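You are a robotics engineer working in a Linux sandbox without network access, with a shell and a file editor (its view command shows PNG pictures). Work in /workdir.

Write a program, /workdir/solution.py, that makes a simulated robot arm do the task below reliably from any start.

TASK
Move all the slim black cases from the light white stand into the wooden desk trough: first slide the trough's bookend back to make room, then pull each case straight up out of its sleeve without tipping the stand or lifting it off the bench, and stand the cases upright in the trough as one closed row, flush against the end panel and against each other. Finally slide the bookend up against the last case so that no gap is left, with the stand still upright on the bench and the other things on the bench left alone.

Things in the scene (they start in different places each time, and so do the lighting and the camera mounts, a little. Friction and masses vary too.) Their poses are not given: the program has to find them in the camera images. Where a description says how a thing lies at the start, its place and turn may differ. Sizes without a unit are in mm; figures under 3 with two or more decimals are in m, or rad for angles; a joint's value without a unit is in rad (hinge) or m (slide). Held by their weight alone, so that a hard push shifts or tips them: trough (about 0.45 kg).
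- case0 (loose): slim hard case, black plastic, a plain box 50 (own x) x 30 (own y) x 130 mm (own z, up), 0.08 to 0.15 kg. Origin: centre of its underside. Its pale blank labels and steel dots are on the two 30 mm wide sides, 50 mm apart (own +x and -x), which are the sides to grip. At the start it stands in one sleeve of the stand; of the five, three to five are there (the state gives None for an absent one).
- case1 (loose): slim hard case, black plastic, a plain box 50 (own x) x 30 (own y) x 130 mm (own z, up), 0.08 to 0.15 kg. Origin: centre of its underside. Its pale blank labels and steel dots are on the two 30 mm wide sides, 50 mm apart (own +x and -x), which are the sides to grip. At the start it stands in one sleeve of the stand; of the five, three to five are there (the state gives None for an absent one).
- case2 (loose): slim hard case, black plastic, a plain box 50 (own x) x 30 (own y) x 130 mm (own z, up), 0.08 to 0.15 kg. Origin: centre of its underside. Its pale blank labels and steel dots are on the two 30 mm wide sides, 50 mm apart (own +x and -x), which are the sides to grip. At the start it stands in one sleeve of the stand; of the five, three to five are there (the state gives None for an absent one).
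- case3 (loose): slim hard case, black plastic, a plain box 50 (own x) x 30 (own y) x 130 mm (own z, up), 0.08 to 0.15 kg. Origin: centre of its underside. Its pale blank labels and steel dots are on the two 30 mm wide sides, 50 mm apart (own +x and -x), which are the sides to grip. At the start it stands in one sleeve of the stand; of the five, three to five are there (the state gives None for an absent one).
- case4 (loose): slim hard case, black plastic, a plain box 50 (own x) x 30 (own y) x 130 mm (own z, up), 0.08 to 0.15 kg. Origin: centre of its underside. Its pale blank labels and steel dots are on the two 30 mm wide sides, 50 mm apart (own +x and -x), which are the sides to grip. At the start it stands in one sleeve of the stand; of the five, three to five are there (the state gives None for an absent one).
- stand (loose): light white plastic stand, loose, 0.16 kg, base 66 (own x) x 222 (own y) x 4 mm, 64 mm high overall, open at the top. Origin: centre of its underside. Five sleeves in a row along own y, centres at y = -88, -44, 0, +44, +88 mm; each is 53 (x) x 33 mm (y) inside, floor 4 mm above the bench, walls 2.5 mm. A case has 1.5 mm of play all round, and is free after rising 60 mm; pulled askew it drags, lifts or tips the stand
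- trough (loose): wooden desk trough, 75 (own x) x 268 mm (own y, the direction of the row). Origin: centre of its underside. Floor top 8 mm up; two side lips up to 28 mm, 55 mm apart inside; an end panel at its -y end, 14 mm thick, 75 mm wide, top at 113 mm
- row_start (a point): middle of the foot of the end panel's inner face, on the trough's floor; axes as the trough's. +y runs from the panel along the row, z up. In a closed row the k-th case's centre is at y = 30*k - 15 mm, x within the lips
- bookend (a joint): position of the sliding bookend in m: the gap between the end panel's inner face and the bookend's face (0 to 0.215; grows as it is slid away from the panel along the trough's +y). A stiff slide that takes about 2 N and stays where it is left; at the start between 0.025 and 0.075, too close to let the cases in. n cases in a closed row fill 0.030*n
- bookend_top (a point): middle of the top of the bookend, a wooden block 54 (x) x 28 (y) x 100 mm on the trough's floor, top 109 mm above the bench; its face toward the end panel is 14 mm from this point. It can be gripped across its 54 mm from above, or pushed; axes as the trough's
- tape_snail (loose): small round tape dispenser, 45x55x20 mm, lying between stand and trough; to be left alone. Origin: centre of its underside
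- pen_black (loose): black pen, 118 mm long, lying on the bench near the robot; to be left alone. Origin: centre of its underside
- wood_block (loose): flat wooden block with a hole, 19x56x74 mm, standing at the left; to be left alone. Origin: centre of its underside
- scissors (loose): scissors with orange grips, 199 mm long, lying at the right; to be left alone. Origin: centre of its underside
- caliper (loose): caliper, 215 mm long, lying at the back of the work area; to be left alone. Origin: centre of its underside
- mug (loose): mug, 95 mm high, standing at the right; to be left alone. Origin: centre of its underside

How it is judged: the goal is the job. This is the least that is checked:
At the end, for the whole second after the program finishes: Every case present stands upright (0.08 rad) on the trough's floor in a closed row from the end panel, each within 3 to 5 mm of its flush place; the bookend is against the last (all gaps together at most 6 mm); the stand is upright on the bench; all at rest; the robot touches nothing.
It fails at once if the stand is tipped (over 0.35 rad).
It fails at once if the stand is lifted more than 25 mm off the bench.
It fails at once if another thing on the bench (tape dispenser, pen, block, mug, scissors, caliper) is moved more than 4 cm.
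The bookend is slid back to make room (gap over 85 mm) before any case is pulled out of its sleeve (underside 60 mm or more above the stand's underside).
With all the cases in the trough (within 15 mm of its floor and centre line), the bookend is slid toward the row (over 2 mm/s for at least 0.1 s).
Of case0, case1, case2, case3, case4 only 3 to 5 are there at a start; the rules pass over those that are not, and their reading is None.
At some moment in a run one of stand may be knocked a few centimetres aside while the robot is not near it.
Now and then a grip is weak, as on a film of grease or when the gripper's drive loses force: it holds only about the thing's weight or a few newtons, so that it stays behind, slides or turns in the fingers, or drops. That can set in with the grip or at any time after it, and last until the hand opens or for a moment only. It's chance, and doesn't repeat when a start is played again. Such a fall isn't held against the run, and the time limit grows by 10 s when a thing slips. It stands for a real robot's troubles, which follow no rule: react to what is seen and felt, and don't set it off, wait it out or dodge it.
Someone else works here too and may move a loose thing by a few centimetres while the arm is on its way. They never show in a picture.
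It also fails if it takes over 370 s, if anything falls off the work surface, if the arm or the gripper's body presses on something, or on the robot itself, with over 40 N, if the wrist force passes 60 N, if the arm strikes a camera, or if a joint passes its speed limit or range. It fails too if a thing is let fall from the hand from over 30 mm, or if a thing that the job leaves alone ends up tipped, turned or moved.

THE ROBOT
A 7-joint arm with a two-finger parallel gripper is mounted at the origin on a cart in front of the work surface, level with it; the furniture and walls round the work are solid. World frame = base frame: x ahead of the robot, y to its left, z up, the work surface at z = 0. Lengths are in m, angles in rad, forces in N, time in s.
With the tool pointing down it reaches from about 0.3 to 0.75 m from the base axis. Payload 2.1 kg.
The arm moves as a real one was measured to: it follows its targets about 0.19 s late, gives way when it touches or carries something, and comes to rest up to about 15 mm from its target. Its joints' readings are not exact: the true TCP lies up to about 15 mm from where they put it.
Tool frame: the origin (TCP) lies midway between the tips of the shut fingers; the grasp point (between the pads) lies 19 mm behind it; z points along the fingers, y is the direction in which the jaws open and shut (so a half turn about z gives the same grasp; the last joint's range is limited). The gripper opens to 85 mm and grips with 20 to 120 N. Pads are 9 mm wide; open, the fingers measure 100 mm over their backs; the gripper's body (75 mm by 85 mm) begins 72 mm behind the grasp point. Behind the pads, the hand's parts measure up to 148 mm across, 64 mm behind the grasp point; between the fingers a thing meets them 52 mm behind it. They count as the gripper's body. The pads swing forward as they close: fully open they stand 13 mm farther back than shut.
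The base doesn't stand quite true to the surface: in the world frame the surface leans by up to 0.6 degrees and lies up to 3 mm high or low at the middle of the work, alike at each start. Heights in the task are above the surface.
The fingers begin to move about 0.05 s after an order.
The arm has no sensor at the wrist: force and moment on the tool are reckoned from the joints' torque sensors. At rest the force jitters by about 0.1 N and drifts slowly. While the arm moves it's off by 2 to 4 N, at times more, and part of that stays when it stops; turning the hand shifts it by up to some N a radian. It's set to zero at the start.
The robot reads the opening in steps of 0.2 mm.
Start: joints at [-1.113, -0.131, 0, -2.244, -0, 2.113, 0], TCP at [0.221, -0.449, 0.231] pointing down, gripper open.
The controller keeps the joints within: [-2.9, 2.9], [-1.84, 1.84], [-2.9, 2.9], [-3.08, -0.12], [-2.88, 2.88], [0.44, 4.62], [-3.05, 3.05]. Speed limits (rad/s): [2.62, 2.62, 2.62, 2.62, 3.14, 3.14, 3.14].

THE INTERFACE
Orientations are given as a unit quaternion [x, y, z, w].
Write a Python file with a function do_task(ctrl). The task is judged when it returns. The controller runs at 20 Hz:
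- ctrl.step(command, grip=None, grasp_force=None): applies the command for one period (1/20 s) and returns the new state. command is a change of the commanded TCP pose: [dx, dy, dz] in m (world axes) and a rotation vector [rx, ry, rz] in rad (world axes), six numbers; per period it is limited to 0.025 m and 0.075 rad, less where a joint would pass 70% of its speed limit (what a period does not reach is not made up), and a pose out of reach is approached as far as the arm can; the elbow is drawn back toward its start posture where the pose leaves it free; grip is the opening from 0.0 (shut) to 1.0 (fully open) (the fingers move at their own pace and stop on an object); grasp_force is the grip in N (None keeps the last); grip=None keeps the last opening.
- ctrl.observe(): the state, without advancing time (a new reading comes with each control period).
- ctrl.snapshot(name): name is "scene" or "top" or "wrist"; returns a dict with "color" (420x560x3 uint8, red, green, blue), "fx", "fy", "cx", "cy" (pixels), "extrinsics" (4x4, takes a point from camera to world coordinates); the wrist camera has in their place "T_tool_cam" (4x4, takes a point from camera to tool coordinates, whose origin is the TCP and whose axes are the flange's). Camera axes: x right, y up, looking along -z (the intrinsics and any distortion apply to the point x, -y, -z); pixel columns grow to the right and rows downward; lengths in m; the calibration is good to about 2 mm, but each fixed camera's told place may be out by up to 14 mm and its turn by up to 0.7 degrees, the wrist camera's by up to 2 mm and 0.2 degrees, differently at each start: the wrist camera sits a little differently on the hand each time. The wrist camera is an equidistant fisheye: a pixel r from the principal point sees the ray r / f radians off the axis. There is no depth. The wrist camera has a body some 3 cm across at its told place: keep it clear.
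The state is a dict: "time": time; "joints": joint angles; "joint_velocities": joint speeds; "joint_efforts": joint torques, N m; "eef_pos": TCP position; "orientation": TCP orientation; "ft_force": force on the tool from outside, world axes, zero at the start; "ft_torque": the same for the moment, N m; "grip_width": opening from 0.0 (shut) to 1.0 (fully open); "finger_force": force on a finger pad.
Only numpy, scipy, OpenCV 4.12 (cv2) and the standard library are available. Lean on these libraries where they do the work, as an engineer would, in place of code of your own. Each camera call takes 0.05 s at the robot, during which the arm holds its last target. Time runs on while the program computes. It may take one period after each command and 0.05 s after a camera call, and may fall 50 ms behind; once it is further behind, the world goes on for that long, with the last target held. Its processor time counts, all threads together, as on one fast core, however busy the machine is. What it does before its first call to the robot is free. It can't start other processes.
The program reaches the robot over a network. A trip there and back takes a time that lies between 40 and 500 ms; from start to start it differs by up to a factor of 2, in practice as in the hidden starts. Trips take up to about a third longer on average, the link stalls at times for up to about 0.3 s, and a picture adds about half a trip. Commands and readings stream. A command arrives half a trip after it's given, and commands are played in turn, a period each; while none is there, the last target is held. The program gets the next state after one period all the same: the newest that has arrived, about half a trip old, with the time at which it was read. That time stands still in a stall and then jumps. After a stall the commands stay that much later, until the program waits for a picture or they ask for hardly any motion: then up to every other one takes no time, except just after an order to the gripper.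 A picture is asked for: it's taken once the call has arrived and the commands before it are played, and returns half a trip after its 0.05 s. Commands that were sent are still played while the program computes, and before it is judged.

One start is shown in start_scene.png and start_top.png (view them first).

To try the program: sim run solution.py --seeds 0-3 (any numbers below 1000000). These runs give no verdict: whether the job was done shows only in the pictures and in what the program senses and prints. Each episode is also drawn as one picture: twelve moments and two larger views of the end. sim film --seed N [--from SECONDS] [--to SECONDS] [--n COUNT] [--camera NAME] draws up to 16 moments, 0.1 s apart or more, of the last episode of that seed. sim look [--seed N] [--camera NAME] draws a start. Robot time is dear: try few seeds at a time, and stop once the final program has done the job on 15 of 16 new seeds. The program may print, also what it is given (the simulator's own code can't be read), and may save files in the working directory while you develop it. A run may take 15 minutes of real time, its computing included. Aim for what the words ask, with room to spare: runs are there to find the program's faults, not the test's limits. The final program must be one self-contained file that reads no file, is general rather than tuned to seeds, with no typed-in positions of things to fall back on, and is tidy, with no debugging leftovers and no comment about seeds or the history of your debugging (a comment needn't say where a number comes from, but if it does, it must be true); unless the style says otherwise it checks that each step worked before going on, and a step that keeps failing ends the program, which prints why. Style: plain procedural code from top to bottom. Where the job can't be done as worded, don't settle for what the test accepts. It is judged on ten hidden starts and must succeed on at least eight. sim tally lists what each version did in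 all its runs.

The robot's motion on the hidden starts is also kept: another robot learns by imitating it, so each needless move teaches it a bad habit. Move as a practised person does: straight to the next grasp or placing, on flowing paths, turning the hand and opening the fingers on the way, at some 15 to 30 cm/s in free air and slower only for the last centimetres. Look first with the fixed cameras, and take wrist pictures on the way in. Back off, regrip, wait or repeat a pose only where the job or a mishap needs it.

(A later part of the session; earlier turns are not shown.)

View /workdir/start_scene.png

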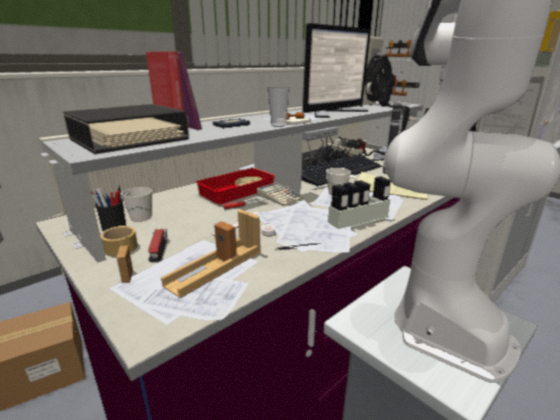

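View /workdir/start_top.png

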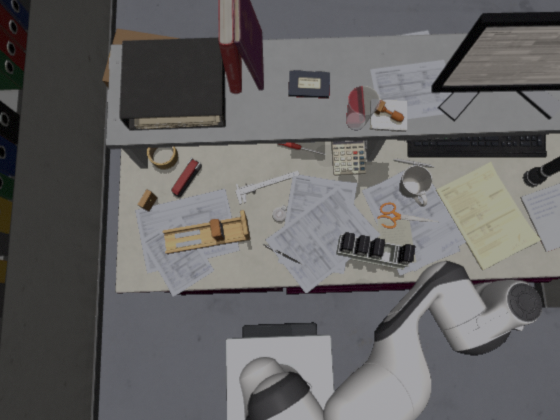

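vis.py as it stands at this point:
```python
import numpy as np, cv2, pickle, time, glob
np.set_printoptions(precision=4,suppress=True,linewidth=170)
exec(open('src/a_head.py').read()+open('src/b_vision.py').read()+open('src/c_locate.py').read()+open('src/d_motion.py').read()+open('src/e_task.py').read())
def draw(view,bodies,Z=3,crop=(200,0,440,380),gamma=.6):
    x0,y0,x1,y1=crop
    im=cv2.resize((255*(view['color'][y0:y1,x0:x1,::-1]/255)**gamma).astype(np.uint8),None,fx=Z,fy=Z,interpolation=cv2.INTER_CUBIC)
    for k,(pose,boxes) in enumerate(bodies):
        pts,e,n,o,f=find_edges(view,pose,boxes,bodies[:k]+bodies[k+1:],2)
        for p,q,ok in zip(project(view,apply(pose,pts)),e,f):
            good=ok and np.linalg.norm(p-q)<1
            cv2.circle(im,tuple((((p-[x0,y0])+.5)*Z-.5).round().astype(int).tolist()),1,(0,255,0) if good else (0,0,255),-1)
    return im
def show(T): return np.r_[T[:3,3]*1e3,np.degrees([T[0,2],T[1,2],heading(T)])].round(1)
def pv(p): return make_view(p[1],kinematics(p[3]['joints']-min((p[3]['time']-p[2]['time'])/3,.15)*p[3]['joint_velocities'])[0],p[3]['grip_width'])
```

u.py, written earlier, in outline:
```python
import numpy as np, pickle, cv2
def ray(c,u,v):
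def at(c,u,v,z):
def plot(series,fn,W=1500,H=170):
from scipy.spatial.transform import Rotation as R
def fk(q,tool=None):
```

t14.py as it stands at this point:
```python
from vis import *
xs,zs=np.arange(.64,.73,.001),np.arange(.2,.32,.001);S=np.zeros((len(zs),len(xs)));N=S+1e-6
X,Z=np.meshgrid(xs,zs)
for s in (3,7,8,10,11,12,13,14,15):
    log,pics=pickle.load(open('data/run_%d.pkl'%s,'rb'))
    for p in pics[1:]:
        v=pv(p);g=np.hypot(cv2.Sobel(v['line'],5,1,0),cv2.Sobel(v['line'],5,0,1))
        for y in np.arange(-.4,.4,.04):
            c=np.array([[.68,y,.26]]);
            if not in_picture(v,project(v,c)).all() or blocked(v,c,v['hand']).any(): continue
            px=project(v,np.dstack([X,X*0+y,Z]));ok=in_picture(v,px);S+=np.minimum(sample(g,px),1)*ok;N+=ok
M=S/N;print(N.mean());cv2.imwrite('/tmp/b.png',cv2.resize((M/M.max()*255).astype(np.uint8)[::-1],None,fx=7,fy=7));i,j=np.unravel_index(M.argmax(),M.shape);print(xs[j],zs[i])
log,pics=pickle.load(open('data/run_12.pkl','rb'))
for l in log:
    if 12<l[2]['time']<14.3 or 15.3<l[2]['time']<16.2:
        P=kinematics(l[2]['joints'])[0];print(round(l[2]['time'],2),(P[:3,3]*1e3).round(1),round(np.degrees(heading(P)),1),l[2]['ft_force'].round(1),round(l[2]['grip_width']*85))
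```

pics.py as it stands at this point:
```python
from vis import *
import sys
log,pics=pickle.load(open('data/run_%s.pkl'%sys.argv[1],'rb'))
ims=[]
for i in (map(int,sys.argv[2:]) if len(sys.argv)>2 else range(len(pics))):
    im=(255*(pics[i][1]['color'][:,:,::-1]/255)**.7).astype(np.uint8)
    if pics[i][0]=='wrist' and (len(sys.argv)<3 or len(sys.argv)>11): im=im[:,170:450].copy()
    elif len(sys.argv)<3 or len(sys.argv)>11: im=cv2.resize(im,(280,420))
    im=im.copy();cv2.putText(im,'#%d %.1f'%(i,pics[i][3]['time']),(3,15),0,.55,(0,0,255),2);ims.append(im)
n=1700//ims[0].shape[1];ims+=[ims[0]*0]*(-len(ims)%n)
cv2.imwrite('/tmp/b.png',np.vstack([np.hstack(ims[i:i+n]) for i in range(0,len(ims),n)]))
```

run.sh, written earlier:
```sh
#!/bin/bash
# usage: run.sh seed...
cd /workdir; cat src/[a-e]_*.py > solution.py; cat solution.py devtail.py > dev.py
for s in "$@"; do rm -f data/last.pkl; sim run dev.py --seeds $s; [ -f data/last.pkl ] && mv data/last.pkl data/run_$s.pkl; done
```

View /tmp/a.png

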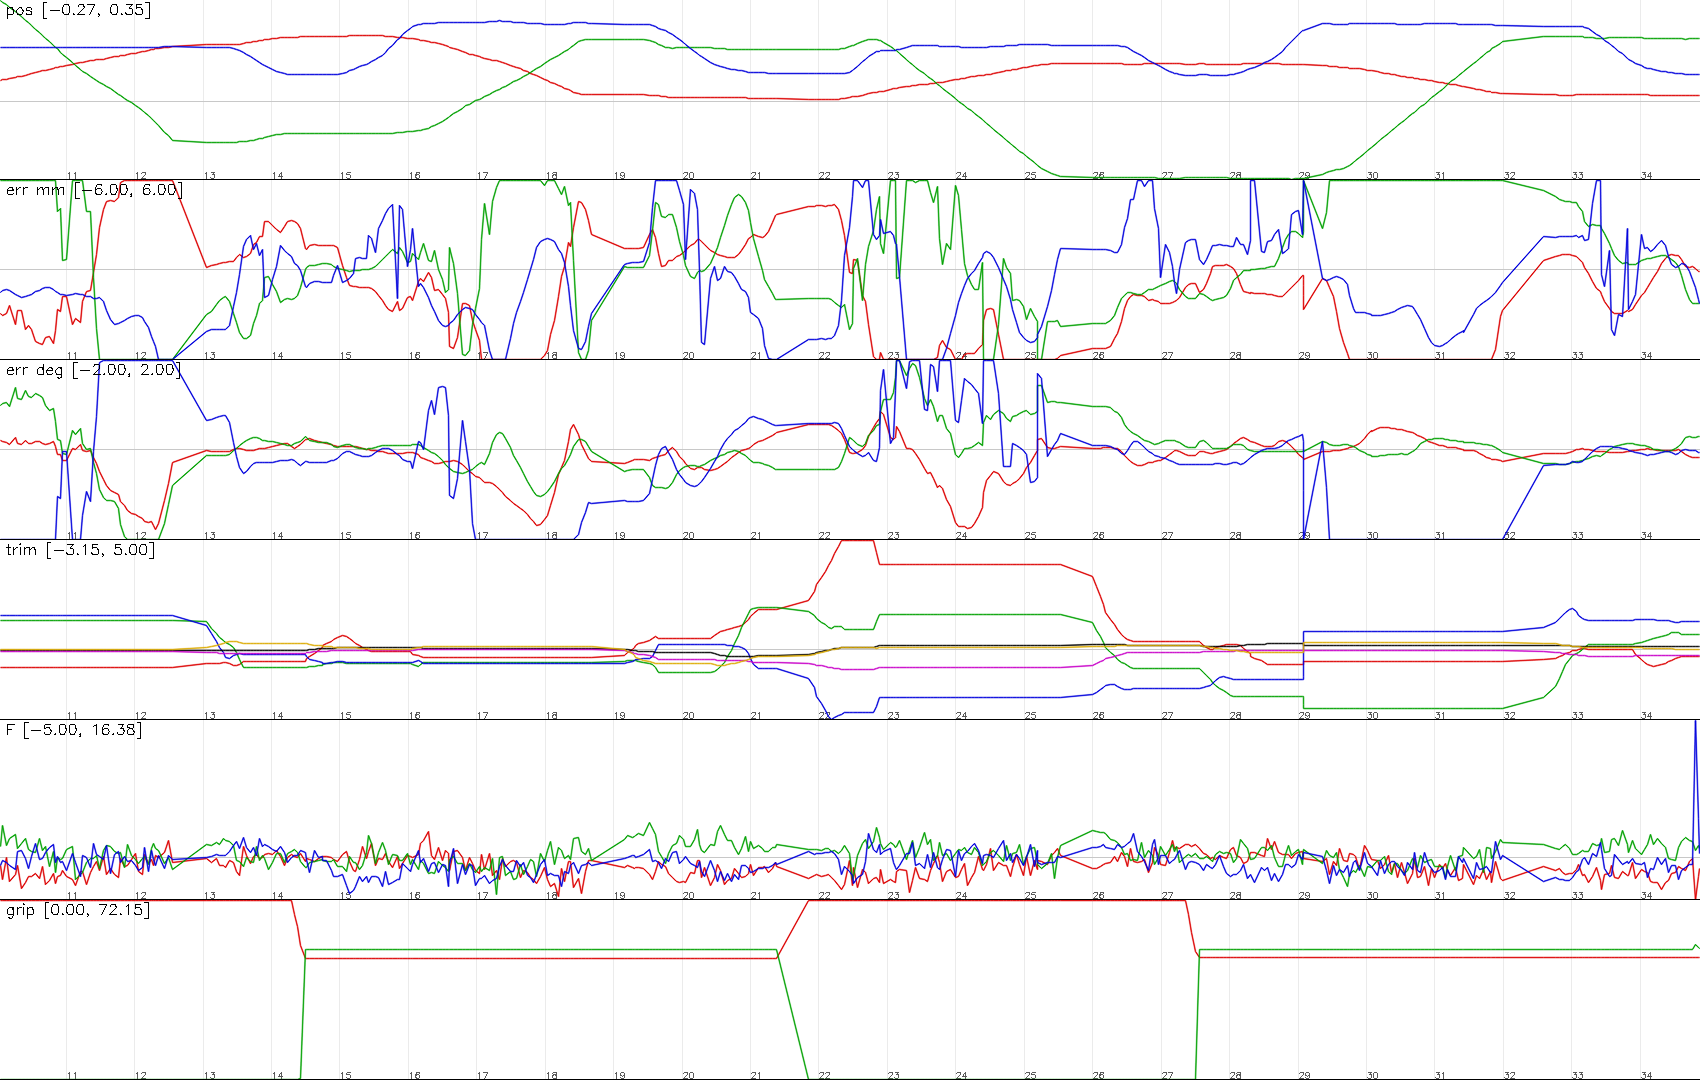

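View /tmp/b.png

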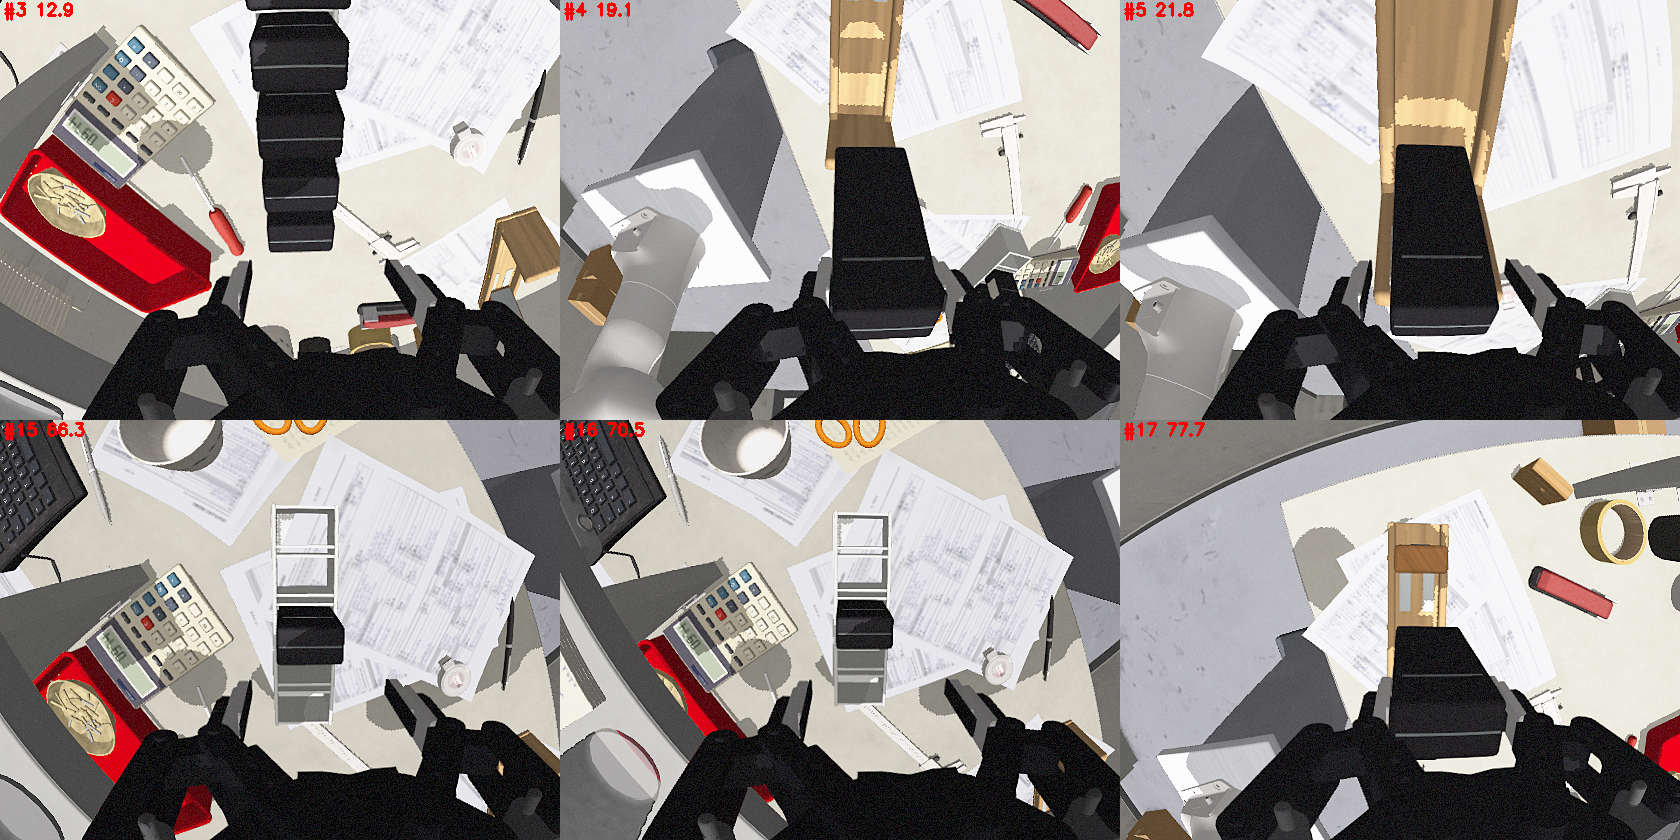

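```bash
cd /workdir && cat > t14.py <<'E'
from vis import *
from u import plot
import sys
out=[]
s=int(sys.argv[1]);log,pics=pickle.load(open('data/run_%d.pkl'%s,'rb'))
for pi in map(int,sys.argv[2:]):
    a,b=pics[pi][4],pics[pi+1][4];L=log[a:min(b+12,a+75)]
    G=[l[3] for l in L];T=[kinematics(l[2]['joints'])[0] for l in L];Gz=np.array([g[:3,3] for g in G]);e=[]
    for i,P in enumerate(T):
        lo=max(0,i-12);j=lo+np.linalg.norm(Gz[lo:max(i-4,1)]-P[:3,3],axis=1).argmin();D=np.linalg.inv(G[j])@P;p=apply(D,[0,0,.082]);r=twist_between(np.eye(4),D)
        e.append([p[0]*1e3,p[1]*1e3,p[2]*1e3,*np.degrees(r[3:5])])
    t=[l[2]['time'] for l in L]
    out+=[('pic %d case-bottom err along,across,z mm; rot deg'%pi,t,np.clip(e,-5,5)),('z mm/10, Fz, gap/5, fingerF/5',t,[[l[2]['eef_pos'][2]*100,l[2]['ft_force'][2],l[2]['grip_width']*17,l[2]['finger_force']/5] for l in L])]
plot(out,'/tmp/a.png',H=105)
E
python t14.py 12 4 7 10 3 6 9
python - <<'E'
import pickle,numpy as np
np.set_printoptions(precision=3,suppress=True,linewidth=170)
log,pics=pickle.load(open('/workdir/data/run_12.pkl','rb'))
for l in log[pics[4][4]:pics[5][4]+3:3]: print(round(l[2]['time'],2),l[2]['joints'],l[2]['ft_force'].round(1))
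E
```

View /tmp/a.png

```text
19.16 [-1.184 -0.572  1.617 -1.887  0.154  1.607  2.095] [-1.2  2.2 -0.2]
19.3 [-1.184 -0.574  1.617 -1.887  0.154  1.607  2.095] [-1.4  2.5  0.2]
19.43 [-1.184 -0.575  1.617 -1.887  0.154  1.607  2.095] [-1.4  2.6  0.3]
19.62 [-1.175 -0.575  1.604 -1.923  0.157  1.625  2.095] [-1.7  2.7 -0.4]
19.75 [-1.148 -0.575  1.578 -1.988  0.157  1.671  2.095] [-1.2 -0.8 -0.2]
19.93 [-1.146 -0.577  1.602 -2.043  0.163  1.736  2.103] [-2.9  1.6  0.6]
20.05 [-1.166 -0.583  1.643 -2.077  0.18   1.79   2.111] [-3.1  1.3  0.1]
20.23 [-1.214 -0.602  1.715 -2.117  0.21   1.862  2.114] [-0.4  3.3 -1.3]
20.33 [-1.243 -0.618  1.754 -2.133  0.231  1.897  2.114] [-1.3  0.6 -2.3]
20.52 [-1.283 -0.643  1.804 -2.151  0.261  1.942  2.114] [-0.9  3.1 -2.9]
20.67 [-1.302 -0.659  1.826 -2.161  0.276  1.963  2.114] [-2.8  2.  -2. ]
20.82 [-1.313 -0.669  1.84  -2.167  0.286  1.975  2.114] [-2.   0.3 -2.6]
20.98 [-1.323 -0.679  1.855 -2.168  0.297  1.98   2.114] [-2.   0.6 -1.4]
21.12 [-1.324 -0.683  1.858 -2.168  0.3    1.98   2.114] [-1.2  1.3 -1.4]
21.26 [-1.324 -0.686  1.861 -2.168  0.301  1.98   2.114] [-1.9  0.7 -1.2]
21.38 [-1.324 -0.689  1.865 -2.168  0.304  1.98   2.114] [-1.1  1.5 -0.8]
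21.97 [-1.324 -0.696  1.867 -2.168  0.308  1.98   2.114] [-2.1  0.9  0.5]
```

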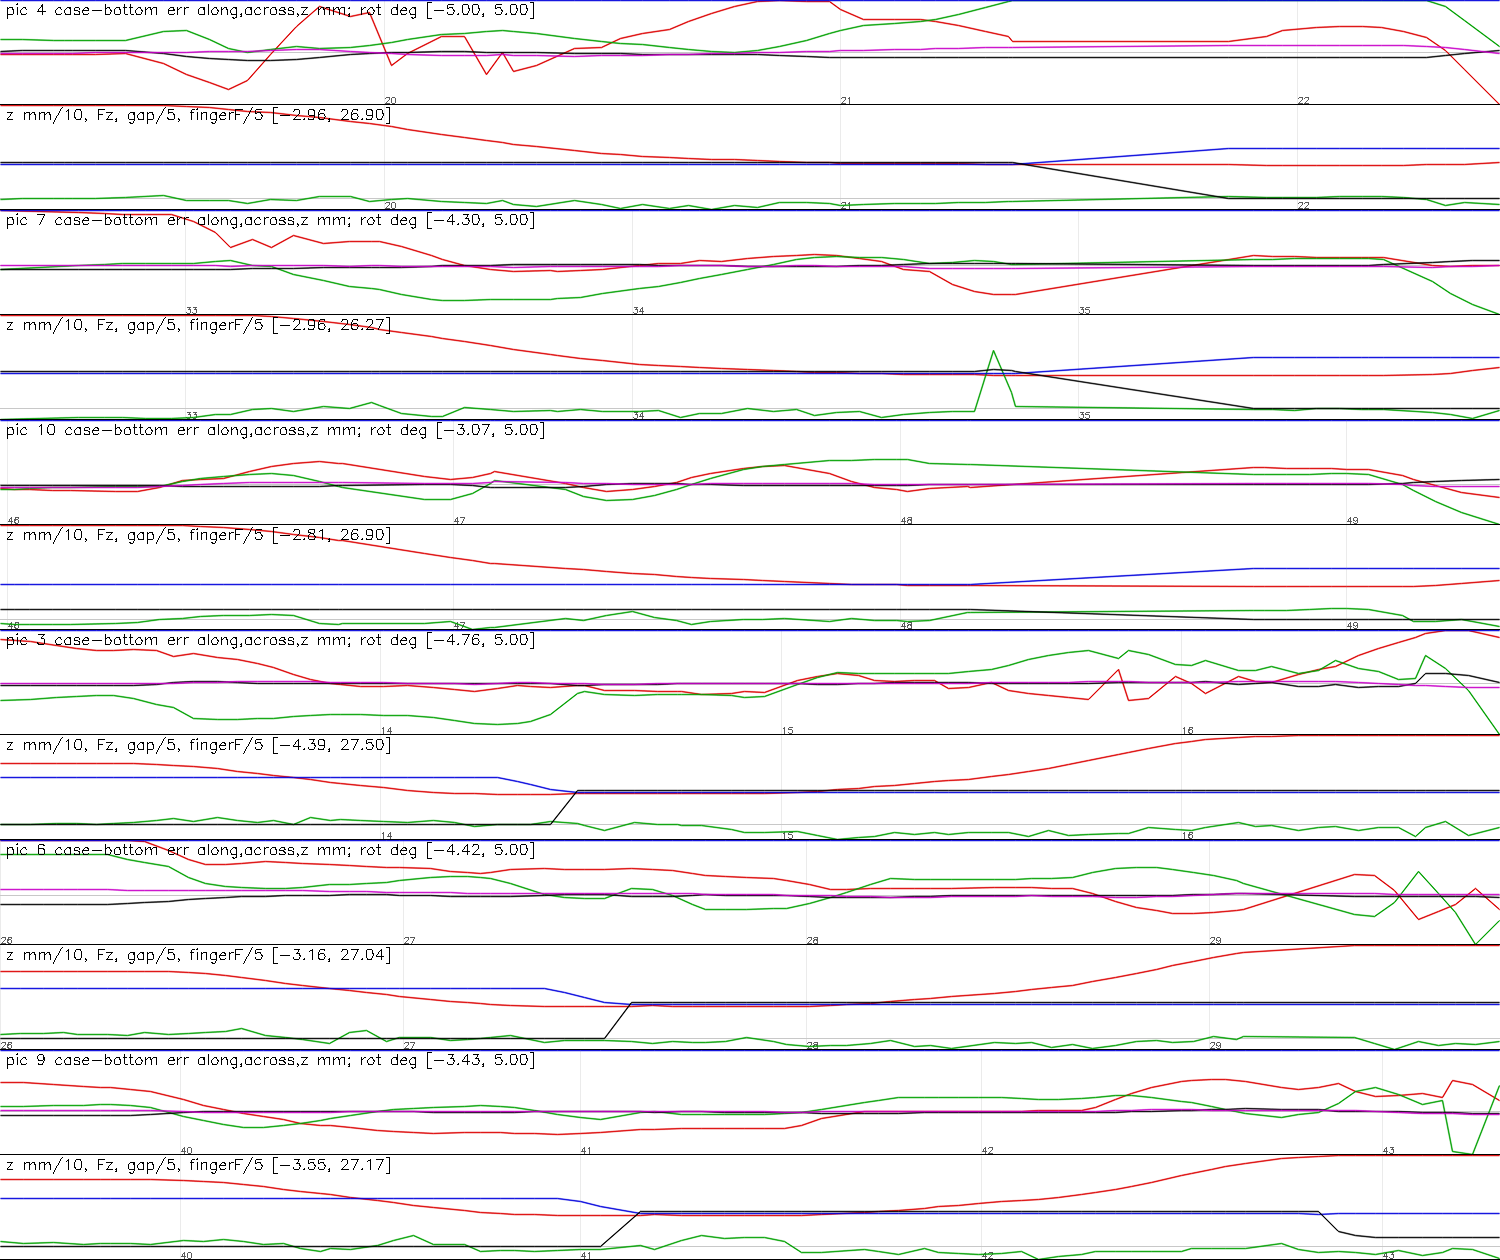

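```bash
cd /workdir && cat > t15.py <<'E'
from vis import *
from u import plot
import sys
out=[]
for s in map(int,sys.argv[1:]):
    log,pics=pickle.load(open('data/run_%d.pkl'%s,'rb'))
    t=[l[2]['time'] for l in log];Q=np.array([l[2]['joints'] for l in log])
    out+=[('seed %d q1 q2 q3 q5'%s,t,Q[:,[0,1,2,4]])]
plot(out,'/tmp/a.png',H=200)
E
python t15.py 12 11 14 15 10 3; grep -n "def ikstep" -A16 arm.py; grep -n "KN" arm.py
```

View /tmp/a.png

```text
15:def ikstep(q,p,r,k):
16-    T,J=fk(q);N=np.eye(7)-np.linalg.pinv(J)@J;q=q+N@(k*(Q0-q))
17-    for it in range(3):
18-        T,J=fk(q);q=q+np.linalg.pinv(J)@np.r_[p-T[:3,3],(R.from_quat(r)*R.from_matrix(T[:3,:3]).inv()).as_rotvec()]
19-    return q
20-def prep(fn):
21-    log,pics=pickle.load(open(fn,'rb'))[:2]
22-    t=np.array([l[2]['time'] for l in log]);Q=np.array([l[2]['joints'] for l in log])
23-    Cs=[]
24-    for k in np.vstack([KN,KN+np.eye(7)*.001]):
25-        q=np.array([-1.113,-.131,0,-2.244,0,2.113,0]);C=[]
26-        for l in log: q=ikstep(q,l[0],l[1],k);C.append(q)
27-        Cs.append(np.array(C))
28-    ts=t.copy();off=t-np.arange(len(t))*.05
29-    cuts=sorted(set([0]+[p[4] for p in pics if p[4]<len(t)]+[len(t)]))
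30-    for a,b in zip(cuts[:-1],cuts[1:]): ts[a:b]=np.arange(a,b)*.05+np.median(off[a:b])
31-    return t,ts,Q,Cs,np.array([fk(q)[1] for q in Q]),np.array([mass(q) for q in Q])
14:Q0=np.array([-1.113,-.131,0,-2.244,0,2.113,0]);KN=np.array([0,0,.035,0,0,0,0])
24:    for k in np.vstack([KN,KN+np.eye(7)*.001]):
```

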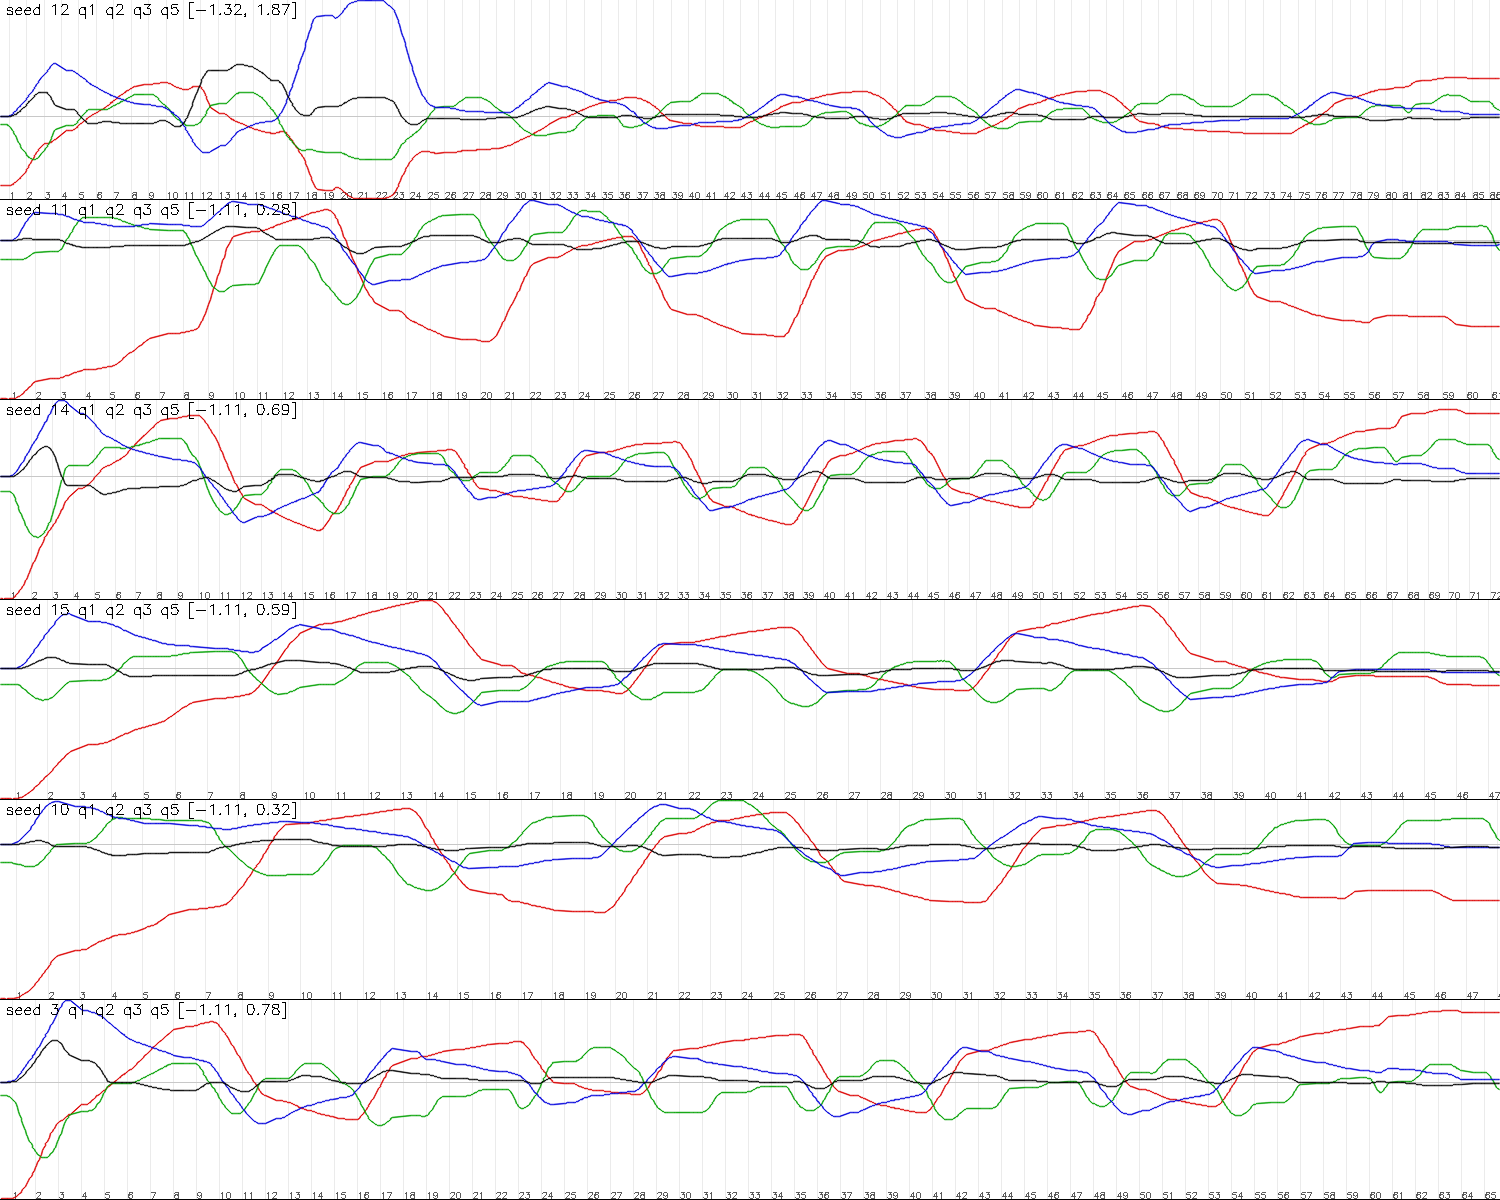

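```bash
cd /workdir && python - <<'E'
import pickle,numpy as np
log,pics=pickle.load(open('/workdir/data/run_15.pkl','rb'))
g=np.array([l[6] for l in log]);z=np.array([l[3][2,3] for l in log])
for i in np.flatnonzero((g[1:]==0)&(g[:-1]>0)): print(i,(z[i:i+135:5]*1e3).round())
print([p[4] for p in pics])
E
```

```text
67 [ 82.  82.  82.  82.  82.  82.  82.  81.  81.  81.  90. 142. 182. 185.
 185. 185. 185. 185. 185. 185. 182. 155. 118.  90.  87.  87.  87.]
186 [ 87.  87.  87.  92. 115. 142. 194. 250. 263. 263. 263. 263. 263. 263.
 263. 263. 263. 256. 217. 167. 128. 109.  97.  92.  89.  89.  97.]
383 [ 87.  87.  87.  96. 120. 150. 207. 257. 263. 263. 263. 263. 263. 263.
 263. 253. 211. 161. 124. 108.  97.  91.  89.  89. 105. 160. 186.]
573 [ 86.  86.  86.  86.  99. 124. 158. 219. 260. 262. 262. 262. 263. 263.
 263. 263. 262. 239. 191. 144. 116. 103.  95.  90.  89.  91. 125.]
745 [ 83.  83.  83.  83.  83.  83.  83.  83.  87. 131. 178. 183.]
[0, 45, 111, 165, 267, 313, 362, 454, 499, 552, 652, 697, 723, 780]
```

```bash
cd /workdir && cp data/run_15.pkl data/old_15.pkl; echo "[(1,22,4),(3,84,4)]" > drop.txt; ./run.sh 15 2>&1 | grep -v "find_trough (True\|^1 run\|printed"; rm drop.txt; python pics.py 15
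```

View /tmp/b.png

```text
seed 15: ran (50.74 s, 3.59 s of it while the program computed)
  peaks (forces smoothed over 0.04 s; joint_speed as a share of its limit): {'wrist_N': 15.44, 'joint_speed': 0.4}; upsets: ['stand knocked at 31.6 s']
    9.9 #3    find_stand (True, 396.6, 235.8, 1.6, 0.2, 0.3, 23.4, [1, 3, 4])
    14.0 #3 The case has slipped out of the fingers.
    21.9 #5    find_held [ -1.7   0.5  80.2  -0.1   0.  -90.1] 1.00 in trough [ -3.5 -67.4 177.5   0.2  -0.1   0.1]
    24.7 #6    PLACED [-0.7  0.7 -0.4  0.  -0.2 -0. ] 0.99
    27.7 #7    find_stand (True, 395.8, 237.0, 2.2, 0.2, 0.3, 23.4, [1, 3])
    32.8 #8    find_held [ -0.9   0.6  80.9  -0.2   0.1 -90. ] 0.99 in trough [ -2.2 -59.  178.1   0.1  -0.    0.4]
    35.5 #9    PLACED [ 0.9 -0.2 -0.2 -0.1  0.1 -1.3] 0.29
    35.5 #9 The case does not stand flush in the row.
    37.5 #10    find_loose [ 0.4664 -0.1679  0.0152] [-0.0097  0.3049  0.9523]
    41.3 #12    find_loose None
    43.2 #13    find_loose None
    46.2 #14    find_loose [0.5995 0.313  0.0251] [-0.9971  0.0753  0.0055]
    48.7 #15    plan_turn inf
    48.7 #15    plan_turn 512.4 grasp [0.6566 0.2827 0.0353] z [-0.0051 -0.0077 -1.    ] end [0.56  0.23  0.029] z [ 0.     -0.0453 -0.999 ]
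    48.7 #15 Stopped: a fallen case lies where the hand cannot take it
seed 15 drawn, picture: /workdir/pics/film_26_15.png
```

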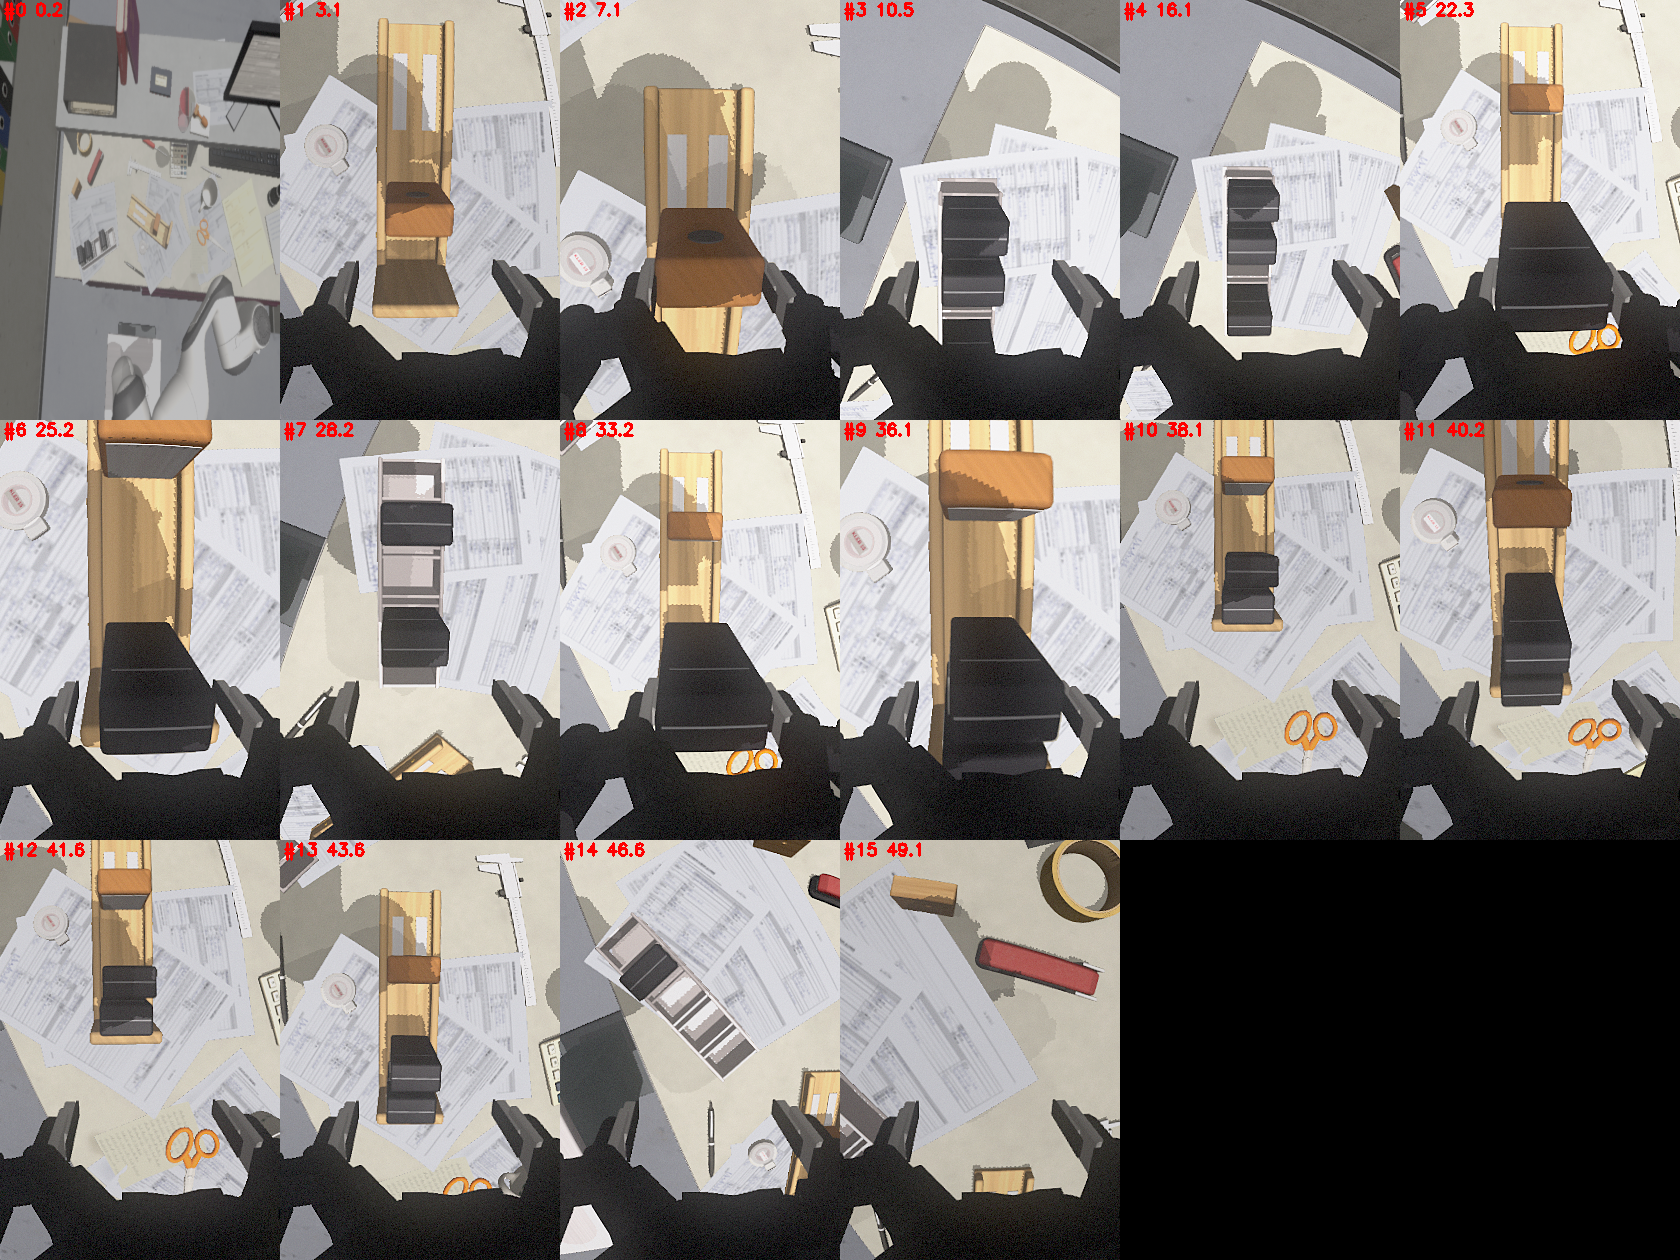

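```bash
cd /workdir && cp data/run_15.pkl data/d_15.pkl; cat > t16.py <<'E'
from vis import *
log,pics=pickle.load(open('data/d_15.pkl','rb'))
top=pv(pics[0]);k=dict(trough=survey_trough(top),gap=.05,placed=0,stand_seen=False);k['stand'],k['filled']=survey_stand(top);face_stand(k)
find_trough(pv(pics[1]),k,gap_doubt=.04);find_trough(pv(pics[2]),k,gap_doubt=.2);find_stand(pv(pics[3]),k);k['filled']=[3];k['placed']=1
ims=[]
for i in (9,10,11,12,13):
    v=pv(pics[i]);print(i,find_trough(v,k,place_doubt=.04),show(k['trough']))
    r=[]
    for y in np.arange(0,.05,.005):
        spot=k['trough']@frame((0,row_y(1)+y,TROUGH_FLOOR))
        c,_,s=fit(v,spot,[case_box()],IN_ROW,furniture(k),(10,5,2));r.append((share(s),show(np.linalg.inv(k['trough']@frame((0,row_y(1),TROUGH_FLOOR)))@c),s[0],c))
    for x in r: print('  ',round(x[0],2),x[1],x[2])
    c=max(r,key=lambda x:x[0])[3]
    ims.append(draw(v,[(c,[case_box()])]+furniture(k)[:1],Z=2,crop=(220,20,400,380)))
cv2.imwrite('/tmp/b.png',np.hstack(ims))
for l in log[pics[8][4]:pics[9][4]:2]: print(round(l[2]['time'],2),(l[2]['eef_pos']*1e3).round(),l[2]['ft_force'].round(1),round(l[2]['grip_width']*85,1),l[2]['finger_force'],l[6])
E
OMP_NUM_THREADS=1 timeout 300 python t16.py
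```

View /tmp/b.png

```text
9 True [499.6 -69.   -1.9   0.3   0.5 -20.5]
   0.28 [ 0.9 -0.2 -0.4 -0.1  0.1 -1.1] [ 29. 105.]
   0.89 [ 2.2  6.   1.7 -0.3  0.3 -0.1] [ 96. 108.]
   0.89 [ 2.2  5.9  1.8 -0.3  0.4 -0.1] [ 96. 108.]
   0.16 [ 0.9 14.5  0.1  0.1  0.   0. ] [ 18. 113.]
   0.2 [ 0.7 19.9 -0.   0.1  0.1  0.7] [ 23. 115.]
   0.18 [ 0.6 24.8 -0.5  0.1  0.2  1.2] [ 21. 119.]
   0.31 [ 0.5 31.4 -0.3  0.   0.1 -0.3] [ 37. 119.]
   0.18 [ 0.6 34.2  0.8  0.  -0.1  0.1] [ 21. 120.]
   0.18 [ 0.5 38.7 -0.6  0.1 -0.  -0.2] [ 22. 120.]
   0.25 [ 0.6 46.3  0.1  0.   0.1 -0.2] [ 26. 102.]
10 True [500.2 -69.7   2.    0.3   0.5 -20.5]
   0.44 [ 2.   0.3 -0.   0.1  0.  -0.3] [15. 34.]
   0.64 [ 2.2  5.5 -0.   0.1  0.  -0.3] [23. 36.]
   0.61 [ 2.1  6.   0.2  0.1 -0.2 -0.2] [22. 36.]
   0.19 [-1.  16.1  0.2 -0.   0.1  0.1] [ 9. 48.]
   0.38 [-1.2 21.2 -0.8 -0.1  0.1 -0.1] [23. 60.]
   0.4 [-1.1 21.8 -0.5 -0.  -0.1  0.1] [24. 60.]
   0.29 [-1.2 30.6 -1.  -0.   0.  -0.1] [14. 49.]
   0.51 [-1.1 33.6 -0.6 -0.  -0.1 -0. ] [25. 49.]
   0.23 [-1.1 41.8 -0.5 -0.   0.1  0. ] [14. 60.]
   0.35 [-1.1 44.9 -0.5 -0.  -0.   0. ] [17. 48.]
11 True [500.5 -70.6   1.7   0.3   0.5 -20.8]
   0.93 [ 2.3  5.9  1.2 -0.2  0.2 -0.3] [79. 85.]
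   0.93 [ 2.3  6.   1.4 -0.1  0.2 -0.2] [79. 85.]
   0.94 [ 2.3  6.1  1.6 -0.2  0.2 -0.2] [82. 87.]
   0.22 [ 0.6 11.7 -0.1  0.1 -0.2  0.7] [20. 89.]
   0.11 [ 0.2 19.9  0.   0.1 -0.   0.4] [10. 88.]
   0.11 [ 0.2 25.1  0.3  0.   0.1 -0.1] [10. 87.]
   0.26 [-0.5 32.7 -0.3  0.  -0.1 -0.3] [23. 87.]
   0.26 [-0.4 32.9 -0.1 -0.   0.3 -0.1] [23. 87.]
   0.28 [-0.8 39.1  0.1  0.  -0.1  0.4] [25. 89.]
   0.17 [-0.6 44.7  0.7  0.  -0.1  0.6] [15. 90.]
12 True [500.1 -69.6   1.9   0.3   0.5 -20.5]
   0.35 [ 2.1  0.1 -0.5  0.1  0.  -0.2] [13. 37.]
   0.71 [ 2.2  5.6 -0.6  0.1  0.  -0.1] [27. 38.]
   0.68 [ 2.3  6.1 -0.5  0.1 -0.2 -0.1] [26. 38.]
   0.2 [ 0.1 15.4 -0.   0.   0.   0. ] [10. 50.]
   0.44 [-0.1 21.4 -0.6 -0.   0.1  0.3] [22. 50.]
   0.48 [-0.1 21.9 -0.7  0.  -0.1  0.2] [24. 50.]
   0.31 [-0.3 31.4 -0.9 -0.   0.1  0.1] [15. 49.]
   0.33 [-0.4 36.2 -1.1 -0.   0.1  0.4] [16. 49.]
   0.27 [-0.4 40.  -0.9 -0.  -0.   0.1] [13. 48.]
   0.33 [-0.4 45.9 -0.6 -0.   0.1 -0.5] [16. 48.]
13 True [500.1 -69.1   3.5   0.3   0.5 -20.7]
   0.7 [ 1.   5.8  0.3 -0.1  0.1 -0.2] [39. 56.]
   0.79 [ 1.5  6.   0.8 -0.1  0.1 -0.2] [44. 56.]
   0.84 [ 1.9  6.1  1.  -0.1  0.  -0.2] [47. 56.]
   0.21 [ 0.4 11.5  0.   0.  -0.1 -0.2] [12. 56.]
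   0.15 [ 0.5 20.8  0.1  0.  -0.1  0.5] [ 8. 55.]
   0.09 [ 0.2 24.9 -0.   0.   0.   0.3] [ 5. 55.]
   0.31 [-0.5 29.8  0.4 -0.  -0.2  0.4] [17. 54.]
   0.33 [-1.1 33.   0.5 -0.1  0.2  0.1] [18. 54.]
   0.2 [-1.7 41.7 -0.3 -0.1  0.   0.4] [13. 65.]
   0.37 [-1.5 44.7  0.2 -0.1 -0.1  0.6] [23. 62.]
33.32 [ 482. -127.  266.] [ 0.1 -0.2  0.9] 48.8 52.13437378406525 0.0
33.38 [ 482. -127.  266.] [0.3 0.1 1.1] 48.8 52.13531970977783 0.0
33.52 [ 482. -128.  266.] [0.2 0.6 2.1] 48.8 52.13488698005676 0.0
33.62 [ 482. -128.  266.] [0.1 0.1 1.9] 48.8 52.13525712490082 0.0
33.73 [ 482. -128.  265.] [-0.8 -0.3  1.8] 48.8 52.13576674461365 0.0
33.83 [ 482. -130.  261.] [ 0.  -1.8  0.6] 48.8 52.13536977767944 0.0
33.9 [ 481. -131.  254.] [ 0.  -2.1  0.5] 48.8 52.132569551467896 0.0
33.98 [ 481. -133.  244.] [ 0.1 -1.9  2.4] 48.8 52.13137865066528 0.0
34.12 [ 482. -135.  217.] [-0.5 -2.6  0.8] 48.8 52.13371217250824 0.0
34.23 [ 483. -136.  195.] [-1.3 -0.6  2.7] 48.8 52.13319003582001 0.0
34.26 [ 483. -136.  190.] [-1.  -1.4  2.4] 48.8 52.13320970535278 0.0
34.26 [ 483. -136.  190.] [-1.  -1.4  2.4] 48.8 52.13320970535278 0.0
34.52 [ 483. -138.  143.] [-0.7 -1.   0.3] 48.8 52.13997960090637 0.72
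34.61 [ 482. -138.  134.] [-0.3 -0.5 -0.8] 48.8 52.14675486087799 0.72
34.61 [ 482. -138.  134.] [-0.3 -0.5 -0.8] 48.8 52.14675486087799 0.0
34.83 [ 482. -139.  126.] [ 0.8 -2.8 -1.4] 48.8 52.141066789627075 0.0
34.91 [ 482. -139.  122.] [ 0.4 -2.   0.8] 54.7 0.0 0.0
35.0 [ 482. -139.  118.] [-0.1 -0.3  3. ] 61.3 0.0 0.0
35.09 [ 481. -140.  114.] [-0.8 -0.3  2.3] 57.8 0.0 0.0
35.17 [ 482. -140.  111.] [-1.2  0.   5.9] 48.2 50.87996184825897 0.0
35.33 [ 482. -141.  111.] [-2.8  1.1  9.4] 48.2 52.28341341018677 0.85
35.41 [ 482. -141.  111.] [-2.7  1.6 11.4] 48.2 52.45652675628662 0.85
35.52 [ 482. -141.  111.] [-2.7  1.9 13.1] 48.2 52.61358976364136 0.85
```

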